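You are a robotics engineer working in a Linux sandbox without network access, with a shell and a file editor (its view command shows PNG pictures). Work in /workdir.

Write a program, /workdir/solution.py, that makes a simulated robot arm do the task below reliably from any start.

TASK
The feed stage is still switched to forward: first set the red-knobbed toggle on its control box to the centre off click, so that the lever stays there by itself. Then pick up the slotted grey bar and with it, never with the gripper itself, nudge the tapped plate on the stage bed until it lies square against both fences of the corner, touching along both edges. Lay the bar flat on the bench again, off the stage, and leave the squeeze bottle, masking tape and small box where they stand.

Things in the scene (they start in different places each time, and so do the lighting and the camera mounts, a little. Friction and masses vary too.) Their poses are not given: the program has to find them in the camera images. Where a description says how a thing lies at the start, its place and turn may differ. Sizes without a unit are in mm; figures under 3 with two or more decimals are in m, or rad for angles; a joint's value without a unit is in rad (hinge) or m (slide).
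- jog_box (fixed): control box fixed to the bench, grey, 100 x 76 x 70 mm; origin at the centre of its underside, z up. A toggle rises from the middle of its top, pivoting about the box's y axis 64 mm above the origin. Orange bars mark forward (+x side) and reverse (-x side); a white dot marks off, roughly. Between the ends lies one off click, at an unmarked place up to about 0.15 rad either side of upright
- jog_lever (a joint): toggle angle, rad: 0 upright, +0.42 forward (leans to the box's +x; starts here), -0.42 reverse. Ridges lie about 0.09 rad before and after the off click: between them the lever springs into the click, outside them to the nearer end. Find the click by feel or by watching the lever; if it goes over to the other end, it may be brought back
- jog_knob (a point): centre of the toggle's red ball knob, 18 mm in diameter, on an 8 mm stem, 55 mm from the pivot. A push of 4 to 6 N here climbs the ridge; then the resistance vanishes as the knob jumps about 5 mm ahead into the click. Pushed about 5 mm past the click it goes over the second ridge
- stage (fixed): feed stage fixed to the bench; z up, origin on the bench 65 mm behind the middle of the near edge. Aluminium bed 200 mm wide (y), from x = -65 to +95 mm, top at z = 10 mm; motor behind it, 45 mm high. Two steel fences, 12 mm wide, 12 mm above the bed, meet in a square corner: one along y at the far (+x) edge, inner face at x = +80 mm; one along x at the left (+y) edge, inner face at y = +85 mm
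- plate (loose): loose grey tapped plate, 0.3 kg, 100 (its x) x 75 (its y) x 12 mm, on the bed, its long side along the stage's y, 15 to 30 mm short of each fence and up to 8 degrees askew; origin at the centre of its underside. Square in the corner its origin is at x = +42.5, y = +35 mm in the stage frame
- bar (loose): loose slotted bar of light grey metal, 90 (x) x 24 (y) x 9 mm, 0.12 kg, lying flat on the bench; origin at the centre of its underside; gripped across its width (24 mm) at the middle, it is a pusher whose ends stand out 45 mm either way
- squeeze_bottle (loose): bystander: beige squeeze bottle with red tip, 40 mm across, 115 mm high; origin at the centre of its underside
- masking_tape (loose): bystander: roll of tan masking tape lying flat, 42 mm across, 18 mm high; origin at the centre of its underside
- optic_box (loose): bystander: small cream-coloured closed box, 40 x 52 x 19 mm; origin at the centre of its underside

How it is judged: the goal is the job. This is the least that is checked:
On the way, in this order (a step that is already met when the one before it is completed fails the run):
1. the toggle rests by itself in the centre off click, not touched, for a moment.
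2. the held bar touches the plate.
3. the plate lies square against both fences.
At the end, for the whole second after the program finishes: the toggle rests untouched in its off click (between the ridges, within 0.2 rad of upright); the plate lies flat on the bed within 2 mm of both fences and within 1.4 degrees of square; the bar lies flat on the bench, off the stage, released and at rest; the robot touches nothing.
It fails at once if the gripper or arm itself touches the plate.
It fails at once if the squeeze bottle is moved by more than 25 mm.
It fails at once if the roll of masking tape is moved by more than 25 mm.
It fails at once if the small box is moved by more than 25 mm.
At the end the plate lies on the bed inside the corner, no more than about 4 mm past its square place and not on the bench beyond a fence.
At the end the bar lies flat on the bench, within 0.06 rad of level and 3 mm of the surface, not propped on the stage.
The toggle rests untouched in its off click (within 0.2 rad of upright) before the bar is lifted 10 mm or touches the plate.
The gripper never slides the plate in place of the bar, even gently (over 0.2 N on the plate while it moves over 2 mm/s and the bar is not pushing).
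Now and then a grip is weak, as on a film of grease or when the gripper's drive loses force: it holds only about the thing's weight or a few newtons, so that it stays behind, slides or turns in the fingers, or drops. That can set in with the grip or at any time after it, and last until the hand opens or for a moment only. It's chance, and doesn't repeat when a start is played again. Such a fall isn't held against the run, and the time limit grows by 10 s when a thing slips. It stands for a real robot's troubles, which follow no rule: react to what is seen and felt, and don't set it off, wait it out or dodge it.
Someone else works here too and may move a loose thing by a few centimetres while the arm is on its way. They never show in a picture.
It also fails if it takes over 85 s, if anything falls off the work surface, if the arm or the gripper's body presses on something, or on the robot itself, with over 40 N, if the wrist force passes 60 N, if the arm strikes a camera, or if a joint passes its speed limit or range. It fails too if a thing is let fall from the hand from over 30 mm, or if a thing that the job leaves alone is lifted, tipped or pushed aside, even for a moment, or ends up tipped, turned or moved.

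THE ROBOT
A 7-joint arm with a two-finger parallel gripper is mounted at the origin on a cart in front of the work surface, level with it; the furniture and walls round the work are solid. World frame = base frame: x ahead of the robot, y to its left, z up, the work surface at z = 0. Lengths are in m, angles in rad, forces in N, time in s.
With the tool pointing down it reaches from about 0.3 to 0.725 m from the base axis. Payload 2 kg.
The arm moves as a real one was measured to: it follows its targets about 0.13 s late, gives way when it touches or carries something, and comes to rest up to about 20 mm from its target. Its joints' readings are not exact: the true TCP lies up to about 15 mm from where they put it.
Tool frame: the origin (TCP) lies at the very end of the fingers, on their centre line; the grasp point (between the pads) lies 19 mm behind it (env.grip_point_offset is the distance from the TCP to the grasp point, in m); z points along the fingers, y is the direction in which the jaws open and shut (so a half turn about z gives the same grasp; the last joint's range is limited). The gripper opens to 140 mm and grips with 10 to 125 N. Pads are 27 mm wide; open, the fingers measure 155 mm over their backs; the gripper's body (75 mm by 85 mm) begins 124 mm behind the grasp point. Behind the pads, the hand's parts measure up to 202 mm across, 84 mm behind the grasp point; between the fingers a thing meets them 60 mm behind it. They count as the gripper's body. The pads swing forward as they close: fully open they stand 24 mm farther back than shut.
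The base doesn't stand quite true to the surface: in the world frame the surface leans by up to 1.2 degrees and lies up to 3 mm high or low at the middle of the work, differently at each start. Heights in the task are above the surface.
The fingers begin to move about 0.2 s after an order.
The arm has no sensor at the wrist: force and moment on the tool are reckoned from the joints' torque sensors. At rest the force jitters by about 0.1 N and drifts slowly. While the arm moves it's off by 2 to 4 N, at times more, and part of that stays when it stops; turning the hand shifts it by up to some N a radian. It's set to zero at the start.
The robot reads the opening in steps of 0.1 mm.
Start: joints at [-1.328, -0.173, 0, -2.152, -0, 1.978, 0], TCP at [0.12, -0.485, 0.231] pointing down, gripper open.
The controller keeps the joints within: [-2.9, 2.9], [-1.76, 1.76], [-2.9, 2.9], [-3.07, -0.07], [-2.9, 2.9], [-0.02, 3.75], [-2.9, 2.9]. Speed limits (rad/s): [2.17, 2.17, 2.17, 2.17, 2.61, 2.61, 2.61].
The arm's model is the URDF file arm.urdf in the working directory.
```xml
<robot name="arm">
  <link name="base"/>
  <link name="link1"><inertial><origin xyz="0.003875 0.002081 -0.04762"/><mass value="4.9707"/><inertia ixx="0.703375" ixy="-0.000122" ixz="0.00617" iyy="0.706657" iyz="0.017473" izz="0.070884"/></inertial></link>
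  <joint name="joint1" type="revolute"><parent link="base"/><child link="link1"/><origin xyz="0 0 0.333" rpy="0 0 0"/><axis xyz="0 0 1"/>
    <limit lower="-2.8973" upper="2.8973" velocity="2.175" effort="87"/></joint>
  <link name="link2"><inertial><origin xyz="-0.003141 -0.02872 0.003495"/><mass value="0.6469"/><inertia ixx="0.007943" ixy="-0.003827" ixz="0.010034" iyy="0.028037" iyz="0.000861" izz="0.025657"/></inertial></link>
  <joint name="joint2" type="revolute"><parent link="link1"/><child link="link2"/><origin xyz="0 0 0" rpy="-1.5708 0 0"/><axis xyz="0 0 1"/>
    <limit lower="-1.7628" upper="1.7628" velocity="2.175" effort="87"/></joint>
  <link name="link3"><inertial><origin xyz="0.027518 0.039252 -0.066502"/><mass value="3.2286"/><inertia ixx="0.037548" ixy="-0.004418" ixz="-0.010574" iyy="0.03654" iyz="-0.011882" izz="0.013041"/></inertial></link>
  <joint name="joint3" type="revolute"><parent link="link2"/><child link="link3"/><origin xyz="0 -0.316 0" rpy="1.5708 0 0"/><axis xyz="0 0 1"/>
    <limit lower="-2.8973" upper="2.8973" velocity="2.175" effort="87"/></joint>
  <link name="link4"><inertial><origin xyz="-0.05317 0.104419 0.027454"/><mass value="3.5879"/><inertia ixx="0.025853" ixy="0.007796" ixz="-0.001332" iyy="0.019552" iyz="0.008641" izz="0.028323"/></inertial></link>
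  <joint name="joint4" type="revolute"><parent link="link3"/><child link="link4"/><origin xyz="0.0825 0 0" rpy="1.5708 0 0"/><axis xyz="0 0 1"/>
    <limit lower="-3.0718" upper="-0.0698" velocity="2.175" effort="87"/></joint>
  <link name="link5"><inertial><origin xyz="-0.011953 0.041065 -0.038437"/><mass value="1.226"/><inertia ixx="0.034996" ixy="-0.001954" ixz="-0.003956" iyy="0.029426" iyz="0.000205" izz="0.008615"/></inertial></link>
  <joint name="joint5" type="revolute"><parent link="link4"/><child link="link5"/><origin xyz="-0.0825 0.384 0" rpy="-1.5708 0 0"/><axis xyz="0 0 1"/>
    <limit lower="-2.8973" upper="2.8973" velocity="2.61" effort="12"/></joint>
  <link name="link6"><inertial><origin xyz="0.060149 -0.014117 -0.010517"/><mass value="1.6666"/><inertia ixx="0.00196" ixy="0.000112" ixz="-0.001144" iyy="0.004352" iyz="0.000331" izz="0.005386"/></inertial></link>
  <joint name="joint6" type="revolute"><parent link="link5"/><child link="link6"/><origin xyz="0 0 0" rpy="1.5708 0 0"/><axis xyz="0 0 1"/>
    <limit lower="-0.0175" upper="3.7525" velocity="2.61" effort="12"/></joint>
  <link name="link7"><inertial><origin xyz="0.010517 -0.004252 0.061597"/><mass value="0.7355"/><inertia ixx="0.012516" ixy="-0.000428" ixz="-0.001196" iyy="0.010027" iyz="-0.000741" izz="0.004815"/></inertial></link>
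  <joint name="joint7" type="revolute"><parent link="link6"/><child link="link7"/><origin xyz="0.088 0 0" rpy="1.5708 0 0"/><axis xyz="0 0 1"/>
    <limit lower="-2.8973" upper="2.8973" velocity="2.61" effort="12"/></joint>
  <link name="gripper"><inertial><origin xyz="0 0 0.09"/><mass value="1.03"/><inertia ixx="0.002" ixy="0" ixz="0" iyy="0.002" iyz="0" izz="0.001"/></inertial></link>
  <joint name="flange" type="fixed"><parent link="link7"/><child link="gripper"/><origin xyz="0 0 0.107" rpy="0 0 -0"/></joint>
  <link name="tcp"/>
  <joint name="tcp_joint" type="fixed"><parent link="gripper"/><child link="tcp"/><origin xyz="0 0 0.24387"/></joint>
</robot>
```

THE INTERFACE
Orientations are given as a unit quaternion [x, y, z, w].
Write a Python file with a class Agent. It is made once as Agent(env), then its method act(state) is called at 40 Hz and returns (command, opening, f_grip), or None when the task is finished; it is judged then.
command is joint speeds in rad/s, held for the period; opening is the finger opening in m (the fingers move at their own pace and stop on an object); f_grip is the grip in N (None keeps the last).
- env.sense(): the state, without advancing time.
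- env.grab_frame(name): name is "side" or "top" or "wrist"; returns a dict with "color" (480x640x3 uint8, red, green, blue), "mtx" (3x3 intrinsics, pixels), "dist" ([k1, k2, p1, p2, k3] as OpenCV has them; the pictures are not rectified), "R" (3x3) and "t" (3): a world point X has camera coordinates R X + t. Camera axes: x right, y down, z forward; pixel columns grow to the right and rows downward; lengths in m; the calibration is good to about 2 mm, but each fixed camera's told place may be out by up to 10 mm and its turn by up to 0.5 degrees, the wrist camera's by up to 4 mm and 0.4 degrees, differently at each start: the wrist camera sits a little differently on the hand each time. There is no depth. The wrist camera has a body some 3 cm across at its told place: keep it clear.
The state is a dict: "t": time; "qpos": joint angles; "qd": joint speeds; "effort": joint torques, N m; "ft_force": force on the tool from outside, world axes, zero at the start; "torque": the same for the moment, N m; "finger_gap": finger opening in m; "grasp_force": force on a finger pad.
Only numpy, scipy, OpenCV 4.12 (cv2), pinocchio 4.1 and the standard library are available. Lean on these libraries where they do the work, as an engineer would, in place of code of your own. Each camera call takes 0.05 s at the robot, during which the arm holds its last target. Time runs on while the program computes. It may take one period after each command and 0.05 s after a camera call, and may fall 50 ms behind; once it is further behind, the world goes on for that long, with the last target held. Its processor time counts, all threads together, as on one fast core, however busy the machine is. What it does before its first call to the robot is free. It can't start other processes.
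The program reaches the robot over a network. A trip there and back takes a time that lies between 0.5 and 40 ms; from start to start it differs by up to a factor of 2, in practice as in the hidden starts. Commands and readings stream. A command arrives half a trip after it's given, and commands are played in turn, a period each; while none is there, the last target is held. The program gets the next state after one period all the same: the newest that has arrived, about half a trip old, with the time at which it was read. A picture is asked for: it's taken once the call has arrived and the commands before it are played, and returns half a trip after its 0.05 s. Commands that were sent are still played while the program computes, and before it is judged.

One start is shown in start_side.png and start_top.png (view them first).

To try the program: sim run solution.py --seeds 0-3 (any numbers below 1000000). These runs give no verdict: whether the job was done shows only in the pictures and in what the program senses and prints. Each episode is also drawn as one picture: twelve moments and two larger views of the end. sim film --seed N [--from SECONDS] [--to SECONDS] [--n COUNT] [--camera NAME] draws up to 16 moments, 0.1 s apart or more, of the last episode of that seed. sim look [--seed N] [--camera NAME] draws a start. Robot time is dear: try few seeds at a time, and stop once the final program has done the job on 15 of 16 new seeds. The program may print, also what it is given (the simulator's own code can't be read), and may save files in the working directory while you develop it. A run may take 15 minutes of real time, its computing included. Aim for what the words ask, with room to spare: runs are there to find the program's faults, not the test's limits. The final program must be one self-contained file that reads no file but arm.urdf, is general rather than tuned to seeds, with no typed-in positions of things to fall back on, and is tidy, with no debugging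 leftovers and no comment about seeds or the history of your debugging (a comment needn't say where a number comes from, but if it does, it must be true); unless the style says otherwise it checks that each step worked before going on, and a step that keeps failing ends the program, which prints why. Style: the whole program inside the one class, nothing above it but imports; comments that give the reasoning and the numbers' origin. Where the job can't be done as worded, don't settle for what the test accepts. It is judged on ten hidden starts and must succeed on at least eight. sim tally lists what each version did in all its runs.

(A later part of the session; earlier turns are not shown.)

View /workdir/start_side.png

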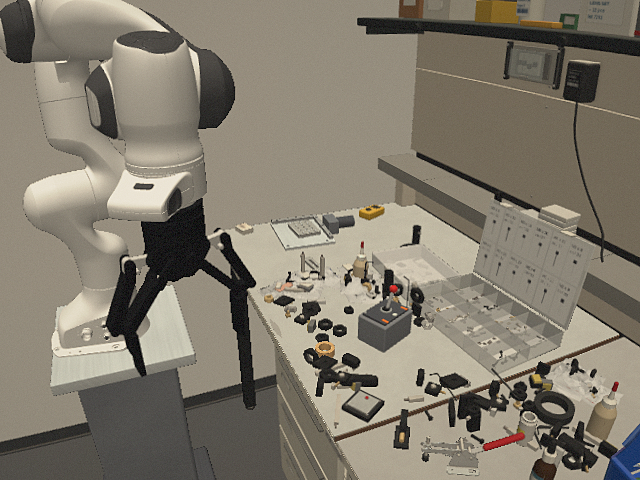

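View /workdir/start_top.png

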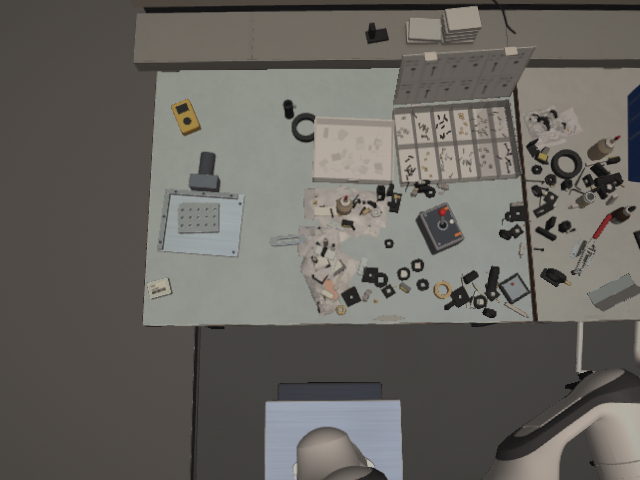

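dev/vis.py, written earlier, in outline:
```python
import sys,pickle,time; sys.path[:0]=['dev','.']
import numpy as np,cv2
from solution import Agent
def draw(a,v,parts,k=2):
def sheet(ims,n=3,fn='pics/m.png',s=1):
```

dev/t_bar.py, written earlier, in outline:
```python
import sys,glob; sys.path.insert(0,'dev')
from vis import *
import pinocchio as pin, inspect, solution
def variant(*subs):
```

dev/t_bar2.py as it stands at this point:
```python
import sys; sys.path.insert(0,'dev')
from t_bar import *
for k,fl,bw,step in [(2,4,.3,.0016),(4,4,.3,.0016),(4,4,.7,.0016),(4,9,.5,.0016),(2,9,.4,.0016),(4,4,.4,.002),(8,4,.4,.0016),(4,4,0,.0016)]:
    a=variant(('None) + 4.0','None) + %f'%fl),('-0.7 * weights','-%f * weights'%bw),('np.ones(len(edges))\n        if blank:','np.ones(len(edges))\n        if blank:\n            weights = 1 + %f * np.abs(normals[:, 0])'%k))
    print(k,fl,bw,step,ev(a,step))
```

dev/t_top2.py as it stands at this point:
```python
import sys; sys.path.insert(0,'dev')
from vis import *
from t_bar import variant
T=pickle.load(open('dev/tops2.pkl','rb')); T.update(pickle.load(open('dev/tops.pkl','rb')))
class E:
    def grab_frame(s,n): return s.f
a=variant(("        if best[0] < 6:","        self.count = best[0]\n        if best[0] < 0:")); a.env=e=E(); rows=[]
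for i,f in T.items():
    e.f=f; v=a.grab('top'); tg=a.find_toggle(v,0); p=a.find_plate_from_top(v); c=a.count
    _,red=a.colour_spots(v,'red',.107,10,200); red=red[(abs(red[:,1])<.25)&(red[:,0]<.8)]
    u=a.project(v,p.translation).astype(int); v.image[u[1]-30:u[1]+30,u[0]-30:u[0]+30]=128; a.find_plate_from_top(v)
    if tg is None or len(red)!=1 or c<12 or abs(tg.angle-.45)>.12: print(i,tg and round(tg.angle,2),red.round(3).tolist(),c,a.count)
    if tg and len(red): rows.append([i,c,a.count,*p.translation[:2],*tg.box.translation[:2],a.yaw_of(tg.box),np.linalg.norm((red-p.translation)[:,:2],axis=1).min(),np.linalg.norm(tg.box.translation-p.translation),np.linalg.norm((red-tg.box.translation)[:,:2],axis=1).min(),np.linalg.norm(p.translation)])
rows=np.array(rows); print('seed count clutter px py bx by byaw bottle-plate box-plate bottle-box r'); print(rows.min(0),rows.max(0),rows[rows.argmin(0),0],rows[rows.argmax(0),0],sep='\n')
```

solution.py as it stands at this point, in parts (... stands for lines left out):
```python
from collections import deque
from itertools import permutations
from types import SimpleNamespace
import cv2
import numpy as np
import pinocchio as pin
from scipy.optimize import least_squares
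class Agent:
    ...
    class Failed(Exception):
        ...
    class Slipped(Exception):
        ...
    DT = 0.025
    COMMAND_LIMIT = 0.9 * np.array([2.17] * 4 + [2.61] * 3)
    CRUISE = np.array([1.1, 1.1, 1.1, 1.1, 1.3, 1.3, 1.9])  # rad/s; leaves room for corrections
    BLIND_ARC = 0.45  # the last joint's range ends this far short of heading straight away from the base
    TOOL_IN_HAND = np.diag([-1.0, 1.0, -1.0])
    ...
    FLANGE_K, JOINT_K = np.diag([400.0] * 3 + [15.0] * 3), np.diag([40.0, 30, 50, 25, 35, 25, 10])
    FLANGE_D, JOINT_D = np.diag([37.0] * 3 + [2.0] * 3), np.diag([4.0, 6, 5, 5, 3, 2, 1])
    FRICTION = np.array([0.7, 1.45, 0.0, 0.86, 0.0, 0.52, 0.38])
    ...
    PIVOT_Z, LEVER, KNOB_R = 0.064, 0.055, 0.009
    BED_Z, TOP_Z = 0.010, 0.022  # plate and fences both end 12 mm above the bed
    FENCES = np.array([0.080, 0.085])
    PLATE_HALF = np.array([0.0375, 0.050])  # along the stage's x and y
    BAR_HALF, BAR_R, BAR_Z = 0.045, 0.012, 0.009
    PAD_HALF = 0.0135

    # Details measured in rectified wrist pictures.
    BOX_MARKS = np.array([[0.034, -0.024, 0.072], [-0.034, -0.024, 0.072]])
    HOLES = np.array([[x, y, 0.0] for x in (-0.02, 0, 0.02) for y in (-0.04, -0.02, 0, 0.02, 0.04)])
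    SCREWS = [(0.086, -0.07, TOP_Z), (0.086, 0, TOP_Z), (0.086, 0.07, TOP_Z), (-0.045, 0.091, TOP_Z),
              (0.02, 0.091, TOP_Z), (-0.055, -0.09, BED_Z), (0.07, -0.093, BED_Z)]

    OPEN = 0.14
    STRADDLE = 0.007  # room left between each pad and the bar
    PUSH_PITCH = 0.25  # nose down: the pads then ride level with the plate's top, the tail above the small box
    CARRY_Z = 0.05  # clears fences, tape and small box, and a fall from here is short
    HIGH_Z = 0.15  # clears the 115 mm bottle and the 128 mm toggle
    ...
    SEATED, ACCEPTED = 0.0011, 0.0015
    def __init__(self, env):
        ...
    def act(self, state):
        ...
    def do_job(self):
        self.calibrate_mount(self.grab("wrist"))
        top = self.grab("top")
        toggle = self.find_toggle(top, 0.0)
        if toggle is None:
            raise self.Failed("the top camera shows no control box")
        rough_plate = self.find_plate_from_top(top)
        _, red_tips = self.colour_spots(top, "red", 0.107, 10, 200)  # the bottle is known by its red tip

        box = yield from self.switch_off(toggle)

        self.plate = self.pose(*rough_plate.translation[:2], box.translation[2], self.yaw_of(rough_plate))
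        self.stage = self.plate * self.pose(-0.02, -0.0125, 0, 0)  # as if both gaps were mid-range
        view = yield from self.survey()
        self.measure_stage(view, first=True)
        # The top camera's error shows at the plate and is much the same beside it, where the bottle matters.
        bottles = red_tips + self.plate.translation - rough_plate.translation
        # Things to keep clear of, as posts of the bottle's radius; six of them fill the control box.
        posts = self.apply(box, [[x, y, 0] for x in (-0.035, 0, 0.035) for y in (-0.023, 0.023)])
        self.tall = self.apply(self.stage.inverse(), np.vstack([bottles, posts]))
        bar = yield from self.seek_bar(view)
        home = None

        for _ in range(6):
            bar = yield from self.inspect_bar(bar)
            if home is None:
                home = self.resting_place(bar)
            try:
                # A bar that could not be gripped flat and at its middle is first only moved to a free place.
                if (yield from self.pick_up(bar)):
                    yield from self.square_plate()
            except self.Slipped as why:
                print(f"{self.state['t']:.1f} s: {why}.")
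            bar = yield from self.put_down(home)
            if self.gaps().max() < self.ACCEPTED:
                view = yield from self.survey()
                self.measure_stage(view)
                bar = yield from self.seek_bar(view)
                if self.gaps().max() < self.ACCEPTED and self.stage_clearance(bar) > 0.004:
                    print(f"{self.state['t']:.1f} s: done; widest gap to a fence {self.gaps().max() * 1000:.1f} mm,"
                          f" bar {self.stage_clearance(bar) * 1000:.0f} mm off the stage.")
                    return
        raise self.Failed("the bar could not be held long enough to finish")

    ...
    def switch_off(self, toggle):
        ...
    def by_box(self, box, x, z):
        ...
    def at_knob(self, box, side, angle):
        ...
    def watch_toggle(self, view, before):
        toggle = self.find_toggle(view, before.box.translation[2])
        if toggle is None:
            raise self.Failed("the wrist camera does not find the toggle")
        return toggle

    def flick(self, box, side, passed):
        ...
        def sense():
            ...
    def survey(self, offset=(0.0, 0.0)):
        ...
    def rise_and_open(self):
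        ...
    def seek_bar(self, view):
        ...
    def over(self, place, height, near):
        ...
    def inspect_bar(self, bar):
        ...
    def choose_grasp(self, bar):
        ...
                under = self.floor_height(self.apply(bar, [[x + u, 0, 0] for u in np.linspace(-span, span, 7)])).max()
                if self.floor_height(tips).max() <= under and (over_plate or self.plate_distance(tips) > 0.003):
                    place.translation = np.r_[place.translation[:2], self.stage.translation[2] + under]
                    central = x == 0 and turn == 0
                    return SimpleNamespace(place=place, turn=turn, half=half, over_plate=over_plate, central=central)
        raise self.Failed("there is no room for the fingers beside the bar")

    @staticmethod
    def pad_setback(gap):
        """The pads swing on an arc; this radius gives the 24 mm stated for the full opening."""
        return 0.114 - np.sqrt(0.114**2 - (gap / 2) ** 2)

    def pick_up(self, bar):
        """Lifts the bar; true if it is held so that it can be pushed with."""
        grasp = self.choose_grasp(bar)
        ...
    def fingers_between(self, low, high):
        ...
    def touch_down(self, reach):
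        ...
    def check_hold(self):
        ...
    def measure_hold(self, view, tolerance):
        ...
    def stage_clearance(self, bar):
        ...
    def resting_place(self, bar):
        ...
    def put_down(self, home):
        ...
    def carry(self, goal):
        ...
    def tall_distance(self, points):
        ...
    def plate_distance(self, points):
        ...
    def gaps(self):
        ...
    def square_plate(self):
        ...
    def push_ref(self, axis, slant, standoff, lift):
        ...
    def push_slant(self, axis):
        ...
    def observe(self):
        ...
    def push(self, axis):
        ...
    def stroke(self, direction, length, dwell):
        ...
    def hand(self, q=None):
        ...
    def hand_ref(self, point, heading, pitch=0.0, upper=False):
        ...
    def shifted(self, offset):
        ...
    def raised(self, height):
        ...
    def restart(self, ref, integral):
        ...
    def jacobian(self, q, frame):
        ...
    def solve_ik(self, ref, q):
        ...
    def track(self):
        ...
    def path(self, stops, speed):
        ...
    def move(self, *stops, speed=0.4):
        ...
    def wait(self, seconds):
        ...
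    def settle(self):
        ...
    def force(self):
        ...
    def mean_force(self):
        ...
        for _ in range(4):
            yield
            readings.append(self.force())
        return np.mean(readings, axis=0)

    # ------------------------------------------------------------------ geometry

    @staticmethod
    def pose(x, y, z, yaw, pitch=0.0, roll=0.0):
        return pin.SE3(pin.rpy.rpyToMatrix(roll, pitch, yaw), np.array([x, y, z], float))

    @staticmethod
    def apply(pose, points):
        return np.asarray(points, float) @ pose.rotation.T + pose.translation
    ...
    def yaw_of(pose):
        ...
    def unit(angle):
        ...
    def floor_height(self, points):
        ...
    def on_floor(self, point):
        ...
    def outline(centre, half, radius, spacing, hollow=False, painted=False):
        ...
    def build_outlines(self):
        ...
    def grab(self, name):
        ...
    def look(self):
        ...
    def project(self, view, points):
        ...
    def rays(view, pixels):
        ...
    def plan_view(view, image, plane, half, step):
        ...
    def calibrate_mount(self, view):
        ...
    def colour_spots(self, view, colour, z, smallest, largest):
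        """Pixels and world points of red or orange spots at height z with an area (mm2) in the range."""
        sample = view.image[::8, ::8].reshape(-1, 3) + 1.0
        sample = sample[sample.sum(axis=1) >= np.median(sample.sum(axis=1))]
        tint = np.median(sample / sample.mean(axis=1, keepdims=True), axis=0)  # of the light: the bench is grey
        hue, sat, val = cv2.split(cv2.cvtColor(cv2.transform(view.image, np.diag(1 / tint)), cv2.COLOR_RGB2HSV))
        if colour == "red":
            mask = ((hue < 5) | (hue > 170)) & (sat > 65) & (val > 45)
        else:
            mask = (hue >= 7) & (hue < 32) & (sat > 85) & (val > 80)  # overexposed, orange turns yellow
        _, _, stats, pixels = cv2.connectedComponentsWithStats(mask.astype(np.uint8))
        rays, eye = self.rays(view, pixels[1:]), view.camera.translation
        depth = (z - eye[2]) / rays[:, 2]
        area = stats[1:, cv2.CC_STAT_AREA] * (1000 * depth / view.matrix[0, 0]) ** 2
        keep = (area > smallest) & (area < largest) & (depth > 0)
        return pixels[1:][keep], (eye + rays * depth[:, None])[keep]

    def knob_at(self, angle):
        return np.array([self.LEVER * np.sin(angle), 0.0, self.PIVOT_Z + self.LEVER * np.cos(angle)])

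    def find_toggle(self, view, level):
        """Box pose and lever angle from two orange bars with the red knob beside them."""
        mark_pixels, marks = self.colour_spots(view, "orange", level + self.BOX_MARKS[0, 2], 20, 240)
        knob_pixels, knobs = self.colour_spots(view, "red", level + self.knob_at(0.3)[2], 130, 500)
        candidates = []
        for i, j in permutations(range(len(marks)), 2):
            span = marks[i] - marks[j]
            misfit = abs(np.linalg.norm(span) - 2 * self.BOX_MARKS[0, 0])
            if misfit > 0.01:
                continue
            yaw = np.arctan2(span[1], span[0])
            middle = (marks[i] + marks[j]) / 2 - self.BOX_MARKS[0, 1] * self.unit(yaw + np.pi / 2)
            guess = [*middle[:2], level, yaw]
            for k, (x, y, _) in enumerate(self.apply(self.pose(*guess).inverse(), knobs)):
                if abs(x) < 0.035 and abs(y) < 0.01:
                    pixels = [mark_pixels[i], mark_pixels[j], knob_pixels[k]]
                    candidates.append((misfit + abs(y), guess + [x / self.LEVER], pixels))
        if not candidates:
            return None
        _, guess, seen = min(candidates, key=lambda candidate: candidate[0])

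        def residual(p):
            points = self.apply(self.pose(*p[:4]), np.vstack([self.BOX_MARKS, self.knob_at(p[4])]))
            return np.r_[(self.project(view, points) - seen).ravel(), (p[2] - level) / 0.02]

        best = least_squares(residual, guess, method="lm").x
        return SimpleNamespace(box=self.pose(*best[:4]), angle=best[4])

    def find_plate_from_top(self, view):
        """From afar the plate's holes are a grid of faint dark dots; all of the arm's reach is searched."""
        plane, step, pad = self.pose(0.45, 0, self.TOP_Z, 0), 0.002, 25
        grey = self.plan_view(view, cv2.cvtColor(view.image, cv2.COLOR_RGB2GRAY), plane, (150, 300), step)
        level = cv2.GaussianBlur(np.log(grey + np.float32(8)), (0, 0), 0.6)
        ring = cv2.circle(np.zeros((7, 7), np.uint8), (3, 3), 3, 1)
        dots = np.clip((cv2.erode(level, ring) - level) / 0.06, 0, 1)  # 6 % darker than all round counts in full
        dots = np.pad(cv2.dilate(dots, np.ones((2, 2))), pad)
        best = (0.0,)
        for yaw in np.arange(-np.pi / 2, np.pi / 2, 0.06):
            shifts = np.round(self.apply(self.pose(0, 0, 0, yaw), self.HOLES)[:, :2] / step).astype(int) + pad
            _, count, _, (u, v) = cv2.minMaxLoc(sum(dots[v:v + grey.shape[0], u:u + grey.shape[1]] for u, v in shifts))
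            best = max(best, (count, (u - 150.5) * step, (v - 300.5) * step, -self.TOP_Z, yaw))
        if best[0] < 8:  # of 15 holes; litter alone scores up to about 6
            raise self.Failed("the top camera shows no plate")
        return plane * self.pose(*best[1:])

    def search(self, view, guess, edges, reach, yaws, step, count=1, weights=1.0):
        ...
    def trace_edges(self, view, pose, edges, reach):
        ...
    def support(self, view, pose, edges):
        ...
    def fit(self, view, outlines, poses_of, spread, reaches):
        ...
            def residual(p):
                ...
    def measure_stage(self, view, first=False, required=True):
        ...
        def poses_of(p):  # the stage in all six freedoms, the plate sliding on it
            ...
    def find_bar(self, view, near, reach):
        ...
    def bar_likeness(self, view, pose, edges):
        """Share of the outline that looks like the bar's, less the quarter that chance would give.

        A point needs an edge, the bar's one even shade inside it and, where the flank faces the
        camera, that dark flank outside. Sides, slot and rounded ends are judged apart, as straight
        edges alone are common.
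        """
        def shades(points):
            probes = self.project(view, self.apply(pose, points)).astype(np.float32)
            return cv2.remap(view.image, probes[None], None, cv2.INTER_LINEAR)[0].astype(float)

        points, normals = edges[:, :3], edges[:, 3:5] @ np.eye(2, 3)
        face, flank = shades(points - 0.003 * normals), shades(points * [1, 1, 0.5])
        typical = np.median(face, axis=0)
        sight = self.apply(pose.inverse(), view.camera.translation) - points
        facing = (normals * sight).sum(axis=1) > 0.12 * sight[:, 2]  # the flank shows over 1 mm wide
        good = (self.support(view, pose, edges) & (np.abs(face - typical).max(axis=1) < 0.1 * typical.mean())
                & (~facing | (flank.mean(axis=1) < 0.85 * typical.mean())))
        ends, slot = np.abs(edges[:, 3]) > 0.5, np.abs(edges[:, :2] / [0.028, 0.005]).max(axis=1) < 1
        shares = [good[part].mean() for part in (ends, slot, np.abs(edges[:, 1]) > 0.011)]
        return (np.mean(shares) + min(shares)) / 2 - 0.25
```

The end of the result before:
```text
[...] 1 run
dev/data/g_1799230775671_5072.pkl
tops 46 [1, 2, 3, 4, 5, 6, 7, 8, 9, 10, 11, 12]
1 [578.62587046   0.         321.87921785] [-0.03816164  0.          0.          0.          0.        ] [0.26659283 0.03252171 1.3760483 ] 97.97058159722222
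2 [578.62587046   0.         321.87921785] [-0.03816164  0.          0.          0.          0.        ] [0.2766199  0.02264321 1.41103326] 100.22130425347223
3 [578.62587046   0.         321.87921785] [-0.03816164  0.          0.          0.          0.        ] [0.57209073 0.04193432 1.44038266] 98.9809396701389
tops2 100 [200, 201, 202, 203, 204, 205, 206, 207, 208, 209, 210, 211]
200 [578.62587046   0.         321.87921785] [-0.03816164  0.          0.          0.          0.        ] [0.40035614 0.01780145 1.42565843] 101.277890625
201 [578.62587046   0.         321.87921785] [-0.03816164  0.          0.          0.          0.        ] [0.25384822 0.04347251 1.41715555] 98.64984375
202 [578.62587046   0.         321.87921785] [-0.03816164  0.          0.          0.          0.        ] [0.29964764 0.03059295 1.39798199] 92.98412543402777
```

```bash
cd /workdir && python - <<'E'
import sys,glob; sys.path.insert(0,'dev')
from vis import *
T=pickle.load(open('dev/tops2.pkl','rb')); T.update(pickle.load(open('dev/tops.pkl','rb')))
g=pickle.load(open(glob.glob('dev/data/g_*')[0],'rb'))
print(np.sort([f['color'].mean() for f in T.values()]).round(0), g['top']['color'].mean(), -g['top']['R'].T@g['top']['t'])
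tops=[]
for fn in glob.glob('dev/data/r_*.pkl'):
    v=pickle.load(open(fn,'rb'))[1][1]; tops.append(v.image.mean())
print(np.sort(tops).round(0))
im=g['top']['color'][...,::-1]; lk=cv2.imread('pics/look_148.png')
cv2.imwrite('pics/m.png',np.hstack([cv2.resize(x[190:330,210:350],None,fx=6,fy=6,interpolation=cv2.INTER_NEAREST) for x in (im,lk)]))
print(np.abs(im.astype(int)-lk).mean())
E
```

View /workdir/pics/m.png

```text
[ 86.  86.  86.  87.  87.  87.  87.  87.  87.  88.  88.  88.  88.  88.  88.  88.  88.  89.  89.  89.  89.  89.  89.  89.  89.  90.  90.  90.  90.  90.  90.  90.  90.
  90.  90.  91.  91.  91.  91.  91.  91.  91.  91.  92.  92.  92.  93.  93.  93.  93.  93.  93.  94.  94.  94.  94.  94.  94.  94.  94.  94.  94.  94.  95.  95.  95.
  95.  95.  95.  95.  95.  96.  96.  96.  96.  96.  96.  96.  96.  97.  97.  97.  97.  97.  97.  97.  97.  97.  97.  98.  98.  98.  98.  98.  99.  99.  99.  99.  99.
  99.  99.  99.  99.  99. 100. 100. 100. 100. 100. 101. 101. 101. 101. 101. 101. 101. 102. 102. 102. 102. 102. 102. 102. 102. 103. 103. 103. 103. 103. 103. 103. 103.
 103. 104. 104. 104. 104. 104. 104. 104. 105. 105. 106. 106. 106. 107.] 93.89180447048611 [0.2299 0.026  1.3973]
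[ 87.  91.  93.  94.  95.  96.  96.  96.  97.  98. 102. 102. 103. 104. 104. 104. 105. 105. 106. 107. 109. 110. 113.]
0.0
```

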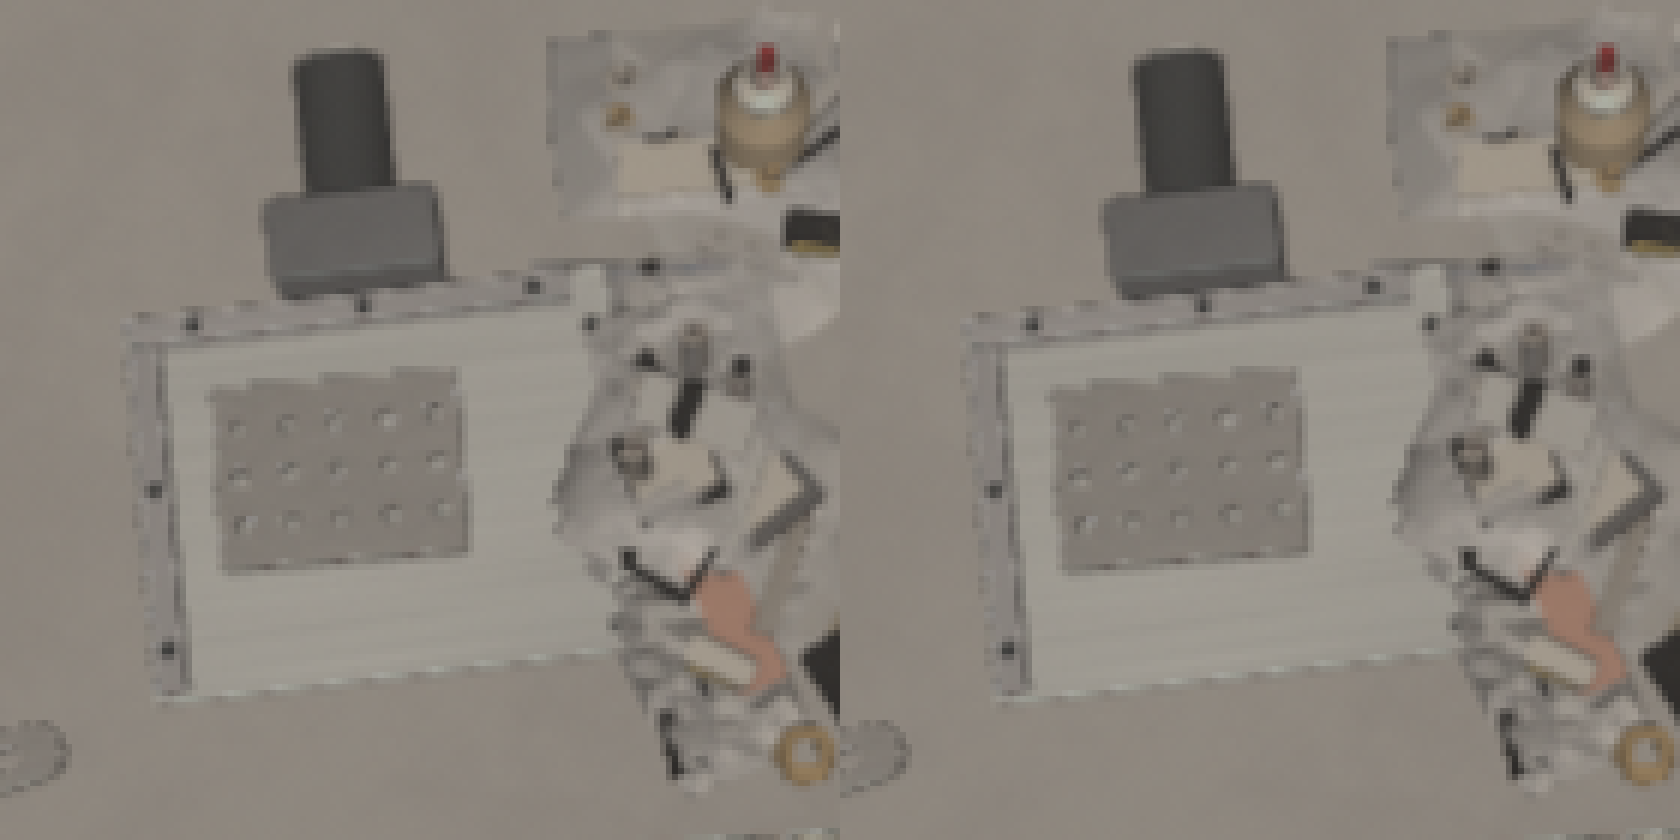

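```bash
cd /workdir && cat > dev/t_top3.py <<'E'
import sys,glob; sys.path.insert(0,'dev')
from vis import *
from multiprocessing import Pool
T=pickle.load(open('dev/tops2.pkl','rb')); T.update(pickle.load(open('dev/tops.pkl','rb')))
for fn in glob.glob('dev/data/g_*'): T[fn[-12:-4]]=pickle.load(open(fn,'rb'))['top']
class E:
    def grab_frame(s,n): return s.f
a=Agent(None); a.env=e=E(); V={}
for k,f in T.items(): e.f=f; V[k]=a.grab('top')
for fn in glob.glob('dev/data/r_*.pkl'): V[fn[11:-4]]=pickle.load(open(fn,'rb'))[1][1]
def scoremap(dots,pts,w):
    pad=25; H,W=dots.shape; d=np.pad(dots,pad); best=np.full((H,W),-99,np.float32)
    for yaw in np.arange(-np.pi/2,np.pi/2,.06):
        sh=np.round(a.apply(a.pose(0,0,0,yaw),pts)[:,:2]/.002).astype(int)+pad
        best=np.maximum(best,sum(k*d[v:v+H,u:u+W] for (u,v),k in zip(sh,w)))
    return best
BETW=np.array([[x,y,0.] for x in (-.01,.01) for y in (-.03,-.01,.01,.03)])
def one(k):
    v=V[k]; plane=a.pose(.45,0,.022,0)
    grey=a.plan_view(v,cv2.cvtColor(v.image,cv2.COLOR_RGB2GRAY),plane,(150,300),.002)
    level=cv2.GaussianBlur(np.log(grey+np.float32(8)),(0,0),.6); ring=cv2.circle(np.zeros((7,7),np.uint8),(3,3),3,1)
    dark=cv2.erode(level,ring)-level; light=level-cv2.dilate(level,ring); out=[]
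    o2=np.ones((2,2)); both=np.maximum(dark,light)
    dev=np.abs(level-cv2.medianBlur(level,5))
    for dots,neg in ((cv2.dilate(np.clip(dark/.06,0,1),o2),0),(cv2.dilate(np.clip(both/.06,0,1),o2),0),(cv2.dilate(np.clip(both/.03,0,1),o2),0),(cv2.dilate(np.clip(both/.03,0,1),o2),1),
                     (cv2.dilate(np.clip(dev/.03,0,1),o2),1),(cv2.dilate(np.clip(dev/.05,0,1),o2),1)):
        s=scoremap(dots,np.vstack([a.HOLES,BETW]),[1]*15+[-15/8*neg]*8) if neg else scoremap(dots,a.HOLES,[1]*15)
        _,c,_,u=cv2.minMaxLoc(s); cv2.circle(s,u,45,-99,-1); out.append((c,s.max(),*u))
    return out
if __name__=='__main__':
    K=list(V); R=np.array(Pool(4).map(one,K)); print(len(K))
    for j in range(R.shape[1]):
        o=R[:,j,0].argsort()[:5]; off=np.linalg.norm(R[:,j,2:]-np.median(R[:,:,2:],axis=1),axis=1)
        print(j,'lowest',[(K[i],round(R[i,j,0],1)) for i in o],'clutter',np.sort(R[:,j,1])[-4:].round(1),'off',[(K[i],round(off[i])) for i in np.flatnonzero(off>3)])
E
time python dev/t_top3.py
```

```text
170
0 lowest [('653_303', np.float64(4.3)), ('659_209', np.float64(4.5)), ('605_229', np.float64(4.9)), ('611_235', np.float64(5.0)), ('653_267', np.float64(5.1))] clutter [6.2 6.3 6.4 6.4] off [('659_209', 10), ('653_303', 21), ('613_317', 6), ('611_235', 20), ('653_267', 32), ('513_109', 4), ('523_335', 19), ('647_297', 8), ('605_229', 13)]
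1 lowest [('653_303', np.float64(4.8)), ('523_335', np.float64(5.5)), ('659_209', np.float64(5.6)), ('613_317', np.float64(5.7)), ('605_229', np.float64(5.8))] clutter [6.8 7.  7.  7. ] off [('659_209', 8), ('653_303', 6), ('613_317', 6), ('611_235', 20), ('513_109', 12), ('523_335', 8), ('647_297', 8), ('605_229', 4)]
2 lowest [('653_303', np.float64(5.8)), ('523_335', np.float64(6.1)), ('611_235', np.float64(6.4)), ('605_229', np.float64(6.5)), ('613_317', np.float64(7.0))] clutter [8.  8.  8.1 8.9] off [(202, 9), ('613_317', 16), ('611_235', 81), ('653_267', 4), ('513_109', 4), ('523_335', 8), ('647_297', 21), ('605_229', 17)]
3 lowest [('653_303', np.float64(5.4)), ('523_335', np.float64(6.0)), ('605_229', np.float64(6.1)), ('659_209', np.float64(6.2)), ('611_235', np.float64(6.4))] clutter [7.9 8.  8.  8.9] off [(202, 9), ('659_209', 5), ('653_303', 9), ('613_317', 17), ('611_235', 81), ('653_267', 4), ('513_109', 4), ('523_335', 8), ('647_297', 21), ('605_229', 13)]
4 lowest [('513_109', np.float64(9.6)), ('653_267', np.float64(9.8)), ('605_229', np.float64(9.8)), ('523_335', np.float64(9.8)), ('659_209', np.float64(10.3))] clutter [11.2 11.3 11.6 11.8] off [(200, 9), (201, 10), (204, 9), (206, 10), (207, 10), (208, 9), (212, 10), (215, 9), (216, 10), (217, 10), (218, 10), (220, 9), (221, 9), (222, 10), (224, 10), (225, 9), (226, 9), (227, 9), (229, 10), (233, 10), (236, 9), (237, 9), (239, 10), (240, 10), (243, 9), (244, 10), (246, 9), (247, 10), (251, 8), (253, 10), (255, 10), (257, 10), (259, 9), (261, 9), (263, 9), (265, 10), (266, 9), (268, 9), (270, 9), (272, 10), (275, 15), (276, 10), (277, 9), (278, 10), (280, 9), (283, 9), (284, 9), (286, 9), (292, 9), (293, 9), (294, 9), (2, 10), (3, 9), (5, 9), (6, 9), (7, 9), (8, 9), (11, 9), (12, 10), (13, 14), (16, 9), (17, 10), (19, 9), (20, 10), (26, 8), (27, 10), (28, 9), (29, 10), (31, 10), (37, 10), (39, 9), (41, 8), (42, 9), (44, 10), (46, 10), ('659_209', 49), ('653_303', 23), ('609_237', 9), ('613_317', 25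), ('611_235', 42), ('681_181', 9), ('653_267', 20), ('689_213', 9), ('513_109', 26), ('667_225', 10), ('639_241', 10), ('585_241', 9), ('523_335', 80), ('637_265', 9), ('647_297', 32), ('605_229', 49)]
5 lowest [('613_317', np.float64(9.6)), ('513_109', np.float64(9.7)), ('523_335', np.float64(9.7)), ('605_229', np.float64(9.8)), ('653_267', np.float64(9.9))] clutter [11.  11.1 11.2 11.5] off [(200, 9), (201, 10), (204, 9), (206, 10), (208, 9), (209, 9), (211, 10), (212, 10), (215, 9), (216, 10), (217, 9), (218, 9), (220, 9), (221, 9), (222, 10), (224, 10), (225, 9), (226, 9), (227, 9), (229, 10), (230, 10), (231, 9), (233, 9), (235, 9), (236, 10), (237, 9), (239, 9), (240, 9), (243, 9), (244, 10), (246, 9), (247, 10), (251, 8), (253, 10), (255, 10), (259, 9), (261, 9), (263, 9), (265, 10), (266, 9), (267, 9), (268, 9), (270, 9), (272, 10), (275, 15), (276, 9), (277, 9), (278, 10), (280, 9), (283, 9), (284, 9), (286, 9), (292, 9), (293, 9), (294, 9), (2, 10), (3, 9), (5, 9), (6, 9), (7, 9), (8, 9), (11, 9), (12, 10), (16, 9), (17, 9), (18, 9), (19, 9), (20, 10), (21, 9), (25, 9), (26, 8), (27, 10), (28, 9), (29, 10), (31, 10), (32, 9), (37, 10), (39, 9), (41, 9), (42, 9), (44, 10), (46, 10), ('659_209', 44), ('653_303', 22), ('609_237', 10), ('613_317', 25), ('611_235', 42), ('681_181', 9), ('653_267', 20), ('689_213', 9), ('513_109', 28), ('667_225', 10), ('639_241', 9), ('585_241', 10), ('523_335', 51), ('565_131', 10), ('637_265', 9), ('647_297', 32), ('605_229', 49)]

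real	0m52.449s
user	3m7.987s
sys	0m1.625s
```

```bash
cd /workdir && python - <<'E'
s=open('dev/t_top3.py').read()
s=s.replace("V[fn[11:-4]]=pickle.load(open(fn,'rb'))[1][1]","V[fn[11:-4]]=[v for v in pickle.load(open(fn,'rb'))[1] if v.camera.translation[2]>1][0]")
i=s.index("    dev=np.abs"); j=s.index("        s=scoremap")
s=s[:i]+'''    G=lambda k:cv2.morphologyEx(level,cv2.MORPH_GRADIENT,k); r4=cv2.circle(np.zeros((9,9),np.uint8),(4,4),4,1); o3=np.ones((3,3),np.uint8)
    C=lambda x,k:cv2.dilate(np.clip(x/k,0,1),o2)
    for dots,neg in ((C(dark,.06),0),(C(both,.06),0),(C(both,.04),0),(C(G(o3)-G(ring),.06),0),(C(G(o3)-G(r4),.06),0),(C(G(o3)-G(r4),.04),0),(C(G(o3)-1.5*G(r4),.04),0),(C(G(o3)-2*G(r4),.04),0)):
'''+s[j:]
s=s.replace("round(R[i,j,0],1)","round(float(R[i,j,0]),1)")
open('dev/t_top3.py','w').write(s)
E
time python dev/t_top3.py
```

```text
170
0 lowest [('671_5072', 6.2), (284, 11.3), ('585_241', 12.1), (296, 12.2), (20, 12.2)] clutter [6.2 6.3 6.4 6.4] off []
1 lowest [('671_5072', 7.0), (284, 11.3), ('585_241', 12.1), (20, 12.2), (296, 12.2)] clutter [7.  7.  7.  7.6] off []
2 lowest [('671_5072', 9.6), (284, 11.9), (296, 13.2), ('585_241', 13.5), (20, 13.9)] clutter [7.8 7.9 7.9 9.4] off []
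3 lowest [('689_213', 4.1), (234, 4.5), (20, 6.6), ('671_5072', 8.0), (296, 8.4)] clutter [4.  4.  4.1 4.5] off []
4 lowest [(234, 11.8), ('689_213', 12.7), ('671_5072', 13.7), (205, 13.9), (296, 13.9)] clutter [5.5 5.6 5.6 5.9] off []
5 lowest [(234, 13.8), ('689_213', 13.9), (39, 14.5), (296, 14.5), (205, 14.6)] clutter [6.1 6.3 6.4 6.4] off []
6 lowest [(234, 9.4), ('689_213', 10.0), ('671_5072', 12.9), (296, 13.1), (284, 13.2)] clutter [3.9 3.9 4.  4. ] off []
7 lowest [('689_213', 5.0), (234, 5.1), (20, 10.7), (296, 10.7), ('671_5072', 10.9)] clutter [3. 3. 3. 3.] off [(204, 9), (234, 9), (284, 9), (296, 10)]

real	0m57.281s
user	3m25.106s
sys	0m2.291s
```

```bash
cd /workdir && cat > dev/t_tog.py <<'E'
import sys,glob; sys.path.insert(0,'dev')
from t_top3 import *
from t_bar import variant
b=variant(("        keep = (area > smallest)","        self.area = area[(area > smallest) & (area < largest) & (depth > 0)]\n        keep = (area > smallest)"),("        if not candidates:","        self.cands = sorted(candidates, key=lambda c: c[0])\n        if not candidates:"))
P=np.array([[x,y,.07] for x in (-.04,-.02,0,.02,.04) for y in (.016,.026)]+[[-.018,-.026,.07],[.018,-.026,.07]])
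def panel(v,g):
    px=b.project(v,b.apply(b.pose(*g[:4]),P)).astype(np.float32); s=cv2.remap(v.image,px[None],None,1)[0].mean(1)
    ref=np.percentile(v.image[::8,::8].mean(2),75); return np.sort(s/ref)[[6,-2,-1]]
rows=[]
for k,v in V.items():
    t=b.find_toggle(v,0); c=b.cands
    if len(c)>1: print(k,[(round(x[0],4),np.round(x[1][3:],2),panel(v,x[1]).round(2)) for x in c])
    px,_=b.colour_spots(v,'orange',.072,20,240); ar=[b.area[np.abs(px-p).sum(1).argmin()] for p in c[0][2][:2]]; n=len(px)
    px,_=b.colour_spots(v,'red',.116,130,500); kn=b.area[np.abs(px-c[0][2][2]).sum(1).argmin()]
    _,red=b.colour_spots(v,'red',.107,10,200); m=(abs(red[:,1])<.22)&(red[:,0]<.8)&(np.linalg.norm(red[:,:2]-t.box.translation[:2],axis=1)>.05)
    rows.append([*ar,kn,n,c[0][0]*1e3,t.angle,*panel(v,c[0][1]),m.sum(),b.area[m].max() if m.any() else 0,b.yaw_of(t.box)])
rows=np.array(rows); np.set_printoptions(precision=2); print('m1 m2 knob n misfit angle panel*3 nred tip yaw'); print(np.sort(rows,0)[[0,1,2,85,-3,-2,-1]])
rows=[]
for fn in glob.glob('dev/data/r_*.pkl'):
    fr=pickle.load(open(fn,'rb'))[1]; top=[v for v in fr if v.camera.translation[2]>1][0]; t0=b.find_toggle(top,0)
    for v in fr[2:]:
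        if np.linalg.norm((v.camera.translation-t0.box.translation)[:2])>.09: continue
        t=b.find_toggle(v,0.002); c=b.cands
        if t is None: print(fn,v.n,'none'); continue
        if len(c)>1: print(fn,v.n,[(round(x[0],4),np.round(x[1][3:],2),panel(v,x[1]).round(2)) for x in c])
        rows.append([c[0][0]*1e3,*panel(v,c[0][1]),1e3*np.linalg.norm((t.box.translation-t0.box.translation)[:2]),b.yaw_of(t0.box.inverse()*t.box)])
rows=np.array(rows); print(len(rows)); print(np.sort(rows,0)[[0,1,2,len(rows)//2,-4,-3,-2,-1]])
E
sed -i 's/^D=\[\]/if __name__!="__main__": raise_=1\nD=[]/' dev/t_bar.py; python - <<'E'
s=open('/workdir/dev/t_bar.py').read(); open('/workdir/dev/variant.py','w').write(s[:s.index('if __name__!=')])
E
sed -i 's/from t_bar import/from variant import/' dev/t_tog.py; time python dev/t_tog.py
```

```text
204 [(np.float64(0.0009), array([-0.12,  0.43]), array([0.42, 0.68, 0.87])), (np.float64(0.0126), array([2.16, 0.01]), array([0.46, 1.03, 1.19]))]
218 [(np.float64(0.0009), array([0.42, 0.44]), array([0.45, 0.66, 0.77])), (np.float64(0.0068), array([ 1.26, -0.37]), array([0.74, 1.06, 1.07]))]
225 [(np.float64(0.0005), array([0.01, 0.44]), array([0.46, 0.59, 0.82])), (np.float64(0.0069), array([ 0.75, -0.52]), array([0.92, 1.18, 1.19]))]
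276 [(np.float64(0.0016), array([0.21, 0.43]), array([0.49, 0.71, 0.8 ])), (np.float64(0.0091), array([ 1.  , -0.38]), array([0.78, 1.2 , 1.21]))]
283 [(np.float64(0.0012), array([-0.08,  0.44]), array([0.46, 0.65, 0.78])), (np.float64(0.0015), array([ 0.67, -0.44]), array([0.57, 1.23, 1.26]))]
297 [(np.float64(0.0018), array([-0.5 ,  0.44]), array([0.44, 0.65, 0.77])), (np.float64(0.0091), array([ 0.32, -0.32]), array([0.64, 1.08, 1.11]))]
44 [(np.float64(0.0006), array([0.33, 0.43]), array([0.44, 0.71, 0.74])), (np.float64(0.0031), array([ 0.98, -0.52]), array([0.75, 1.04, 1.04])), (np.float64(0.0048), array([ 0.84, -0.54]), array([0.79, 1.06, 1.13]))]
523_335 [(np.float64(0.0017), array([0.33, 0.4 ]), array([0.44, 0.71, 0.76])), (np.float64(0.0056), array([ 0.98, -0.53]), array([0.76, 1.04, 1.05])), (np.float64(0.0071), array([ 0.83, -0.56]), array([0.79, 1.06, 1.13]))]
m1 m2 knob n misfit angle panel*3 nred tip yaw
[[ 54.1   96.78 210.52   2.     0.17   0.39   0.42   0.51   0.66   1.    21.07  -1.05]
 [ 58.89  97.64 235.77   2.     0.19   0.39   0.42   0.51   0.67   1.    21.51  -1.05]
 [ 59.26  97.79 237.64   2.     0.21   0.4    0.43   0.52   0.69   1.    21.56  -0.99]
 [113.22 118.69 269.31   5.     1.37   0.45   0.49   0.69   0.81   1.    48.5    0.01]
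 [141.33 139.22 295.79  10.     4.17   0.51   0.58   0.79   0.91   1.    71.19   0.83]
 [149.37 140.95 296.86  11.     4.23   0.54   0.58   0.82   0.92   1.    73.61   0.83]
 [150.09 144.29 298.47  11.     5.78   0.61   0.63   0.83   0.95   1.    77.71   0.83]]
dev/data/r_653_303.pkl 2 [(np.float64(0.0003), array([0.84, 0.4 ]), array([0.39, 0.97, 0.98])), (np.float64(0.0041), array([ 1.52, -0.5 ]), array([0.93, 1.02, 1.18]))]
dev/data/r_653_303.pkl 3 [(np.float64(0.0005), array([0.85, 0.4 ]), array([0.41, 0.96, 0.99])), (np.float64(0.009), array([ 1.61, -0.41]), array([0.77, 1.01, 1.03]))]
dev/data/r_611_235.pkl 2 [(np.float64(0.0011), array([0.32, 0.4 ]), array([0.41, 0.95, 0.99])), (np.float64(0.0098), array([ 0.93, -0.62]), array([0.8 , 1.07, 1.14]))]
dev/data/r_611_235.pkl 3 [(np.float64(0.0004), array([0.32, 0.4 ]), array([0.42, 0.94, 0.99])), (np.float64(0.0044), array([ 0.95, -0.52]), array([0.59, 1.03, 1.12]))]
dev/data/r_681_181.pkl 2 [(np.float64(0.0018), array([ 0.99, -0.39]), array([0.78, 1.02, 1.04])), (np.float64(0.0025), array([0.11, 0.42]), array([0.39, 0.91, 0.92]))]
dev/data/r_547_151.pkl 4 [(np.float64(0.0012), array([-0.1 ,  0.13]), array([0.39, 0.96, 0.96])), (np.float64(0.0154), array([ 1.81, -0.15]), array([0.4 , 1.02, 1.18]))]
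dev/data/r_523_335.pkl 2 [(np.float64(0.0017), array([0.33, 0.38]), array([0.34, 0.93, 0.97])), (np.float64(0.009), array([ 0.84, -0.56]), array([0.6 , 0.96, 1.05]))]
dev/data/r_523_335.pkl 3 [(np.float64(0.0017), array([0.33, 0.38]), array([0.35, 0.99, 1.  ])), (np.float64(0.0104), array([ 0.99, -0.47]), array([0.68, 0.95, 1.04]))]
dev/data/r_637_265.pkl 2 [(np.float64(0.0011), array([0.3 , 0.38]), array([0.41, 0.92, 0.98])), (np.float64(0.0025), array([0.5 , 0.49]), array([0.43, 0.89, 1.02]))]
dev/data/r_637_265.pkl 3 [(np.float64(0.0005), array([0.3 , 0.38]), array([0.39, 0.99, 0.99])), (np.float64(0.0081), array([0.48, 0.52]), array([0.4 , 0.98, 1.02]))]
dev/data/r_637_265.pkl 4 [(np.float64(0.0006), array([ 0.3 , -0.43]), array([0.39, 0.99, 1.01])), (np.float64(0.0157), array([ 0.48, -0.28]), array([0.4 , 0.93, 1.01]))]
dev/data/r_637_265.pkl 5 [(np.float64(0.0011), array([0.3, 0. ]), array([0.4 , 0.94, 0.98])), (np.float64(0.0084), array([0.51, 0.13]), array([0.41, 0.88, 1.02]))]
dev/data/r_647_297.pkl 2 [(np.float64(0.0014), array([-0.37,  0.39]), array([0.36, 0.95, 0.95])), (np.float64(0.0117), array([ 0.74, -0.43]), array([0.7 , 1.02, 1.02]))]
dev/data/r_647_297.pkl 3 [(np.float64(0.0012), array([-0.37,  0.39]), array([0.37, 0.96, 0.97])), (np.float64(0.0097), array([ 0.79, -0.39]), array([0.44, 1.03, 1.03]))]
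dev/data/r_605_229.pkl 4 [(np.float64(0.0024), array([ 0.61, -0.07]), array([0.39, 0.88, 0.89])), (np.float64(0.0083), array([2.51, 0.  ]), array([0.39, 1.01, 1.02]))]
68
[[ 0.27  0.32  0.81  0.83  2.37 -0.02]
 [ 0.29  0.33  0.82  0.85  2.46 -0.02]
 [ 0.29  0.33  0.85  0.85  2.53 -0.02]
 [ 1.15  0.39  0.96  0.99  8.51 -0.  ]
 [ 2.23  0.42  1.03  1.06 19.8   0.04]
 [ 2.38  0.42  1.03  1.07 20.    0.04]
 [ 2.68  0.43  1.04  1.07 20.55  0.04]
 [ 2.7   0.78  1.05  1.08 46.58  0.89]]

real	0m10.893s
user	0m9.783s
sys	0m0.951s
```

```bash
cd /workdir && python - <<'E'
s=open('solution.py').read()
def sub(a,b):
    global s
    assert s.count(a)==1,a; s=s.replace(a,b)
sub('''        toggle = self.find_toggle(top, 0.0)
''','''        toggle = self.find_toggle(top)
''')
sub('''self.find_toggle(view, before.box.translation[2])''','''self.find_toggle(view, before.box)''')
sub('''    HOLES = np.array(''','''    BOX_PANEL = np.array([[x, y, 0.07] for x in (-0.04, 0.04) for y in (-0.012, 0.008, 0.018)]
                         + [[x, y, 0.07] for x in (-0.017, 0.017) for y in (-0.027, 0.027)])  # bare spots near its rim
    HOLES = np.array(''')
sub('''    def find_toggle(self, view, level):
        """Box pose and lever angle from two orange bars with the red knob beside them."""
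''','''    def find_toggle(self, view, known=None):
        """Box pose and lever angle from two orange bars with the red knob beside them.

        Brass in the litter can pass for an orange bar. So the box's dark top must be there too, and
        the box must lie as `known` from an earlier look or, at the first look, be set to forward.
        """
        level = 0.0 if known is None else known.translation[2]
        bench = np.percentile(view.image[::8, ::8, 1], 75)  # in green the red knob is dark as well
''')
sub('''            for k, (x, y, _) in enumerate(self.apply(self.pose(*guess).inverse(), knobs)):
                if abs(x) < 0.035 and abs(y) < 0.01:
                    pixels = [mark_pixels[i], mark_pixels[j], knob_pixels[k]]
                    candidates.append((misfit + abs(y), guess + [x / self.LEVER], pixels))
''','''            box = self.pose(*guess)
            bright = (self.shades(view, box, self.BOX_PANEL)[:, 1] > 0.7 * bench).mean()
            change = box.inverse() * (box if known is None else known)
            if bright > 0.35 or np.linalg.norm(change.translation) > 0.04 or abs(self.yaw_of(change)) > 0.15:
                continue
            for k, (x, y, _) in enumerate(self.apply(box.inverse(), knobs)):
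                if (0.01 if known is None else -0.035) < x < 0.035 and abs(y) < 0.01:
                    pixels = [mark_pixels[i], mark_pixels[j], knob_pixels[k]]
                    candidates.append((misfit + abs(y) + 0.03 * bright, guess + [x / self.LEVER], pixels))
''')
sub('''        def shades(points):
            probes = self.project(view, self.apply(pose, points)).astype(np.float32)
            return cv2.remap(view.image, probes[None], None, cv2.INTER_LINEAR)[0].astype(float)

''','')
sub('''shades(points - 0.003 * normals), shades(points * [1, 1, 0.5])''','''self.shades(view, pose, points - 0.003 * normals), self.shades(view, pose, points * [1, 1, 0.5])''')
sub('''    @staticmethod
    def rays(''','''    def shades(self, view, pose, points):
        probes = self.project(view, self.apply(pose, points)).astype(np.float32)
        return cv2.remap(view.image, probes[None], None, cv2.INTER_LINEAR)[0].astype(float)

    @staticmethod
    def rays(''')
sub('''        """From afar the plate's holes are a grid of faint dark dots; all of the arm's reach is searched."""
''','''        """From afar the plate's holes are a grid of faint dots; all of the arm's reach is searched.

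        A hole is dark from aside, but light where the bed shows through, so a dot is any small
        spot that is more uneven than the ring round it.
        """
''')
sub('''        ring = cv2.circle(np.zeros((7, 7), np.uint8), (3, 3), 3, 1)
        dots = np.clip((cv2.erode(level, ring) - level) / 0.06, 0, 1)  # 6 % darker than all round counts in full
''','''        shapes = np.ones((3, 3), np.uint8), cv2.circle(np.zeros((9, 9), np.uint8), (4, 4), 4, 1)
        spot, ring = (cv2.morphologyEx(level, cv2.MORPH_GRADIENT, shape) for shape in shapes)
        dots = np.clip((spot - ring) / 0.04, 0, 1)  # 4 % of the brightness counts in full
''')
sub("if best[0] < 8:  # of 15 holes","if best[0] < 9:  # of 15 holes")
open('solution.py','w').write(s)
E
awk 'length>120' solution.py
cat > dev/t_tog2.py <<'E'
import sys,glob; sys.path.insert(0,'dev')
from t_top3 import *
from variant import variant
import v3
old=v3.Agent(None)
b=variant(("guess + [x / self.LEVER], pixels))","guess + [x / self.LEVER], pixels, bright))"),("_, guess, seen = min(","_, guess, seen, _ = min("),("        if not candidates:","        self.cands = sorted(candidates, key=lambda c: c[0])\n        if not candidates:"),("        if best[0] < 9:","        self.count = best[0]\n        if best[0] < 9:"))
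rows=[]
for k,v in V.items():
    t=b.find_toggle(v); c=b.cands
    if t is None: print(k,'none'); continue
    if len(c)>1: print(k,[(round(x[0],4),np.round(x[1][3:],2),x[3]) for x in c])
    p=b.find_plate_from_top(v)
    try: o=old.find_plate_from_top(v); d=o.inverse()*p; dd=[1e3*np.linalg.norm(d.translation),b.yaw_of(d)]
    except Exception: dd=[0,0]; print(k,p.translation,b.yaw_of(p))
    rows.append([c[0][3],b.count,*dd,np.linalg.norm(old.find_toggle(v,0).box.translation-t.box.translation)])
np.set_printoptions(precision=2); rows=np.array(rows); print(np.sort(rows,0)[[0,1,2,85,-3,-2,-1]]); rows=[]
for fn in glob.glob('dev/data/r_*.pkl'):
    fr=pickle.load(open(fn,'rb'))[1]; top=[v for v in fr if v.camera.translation[2]>1][0]; t=t0=b.find_toggle(top)
    for v in fr[2:]:
        if np.linalg.norm((v.camera.translation-t0.box.translation)[:2])>.09: continue
        n=b.find_toggle(v,t.box); c=b.cands
        if n is None: print(fn,v.n,'none'); continue
        t=n
        if len(c)>1: print(fn,v.n,[(round(x[0],4),np.round(x[1][3:],2),x[3]) for x in c])
        rows.append([c[0][3],1e3*np.linalg.norm((t.box.translation-t0.box.translation)[:2]),b.yaw_of(t0.box.inverse()*t.box)])
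rows=np.array(rows); print(len(rows)); print(np.sort(rows,0)[[0,1,2,len(rows)//2,-4,-3,-2,-1]])
E
time python dev/t_tog2.py
```

```text
671_5072 [0.495 0.155 0.   ] -0.010796326794895172
[[ 0.   13.82  0.   -0.12  0.  ]
 [ 0.   13.85  0.   -0.12  0.  ]
 [ 0.   14.46  0.   -0.12  0.  ]
 [ 0.   15.    2.    0.06  0.  ]
 [ 0.   15.    4.    0.12  0.  ]
 [ 0.   15.    4.    0.12  0.  ]
 [ 0.   15.    4.47  0.12  0.  ]]
68
[[ 0.    2.36 -0.02]
 [ 0.    2.47 -0.02]
 [ 0.    2.52 -0.02]
 [ 0.    8.51 -0.  ]
 [ 0.   16.8   0.04]
 [ 0.   19.8   0.04]
 [ 0.   20.    0.04]
 [ 0.   20.55  0.04]]

real	0m39.019s
user	0m36.947s
sys	0m2.100s
```

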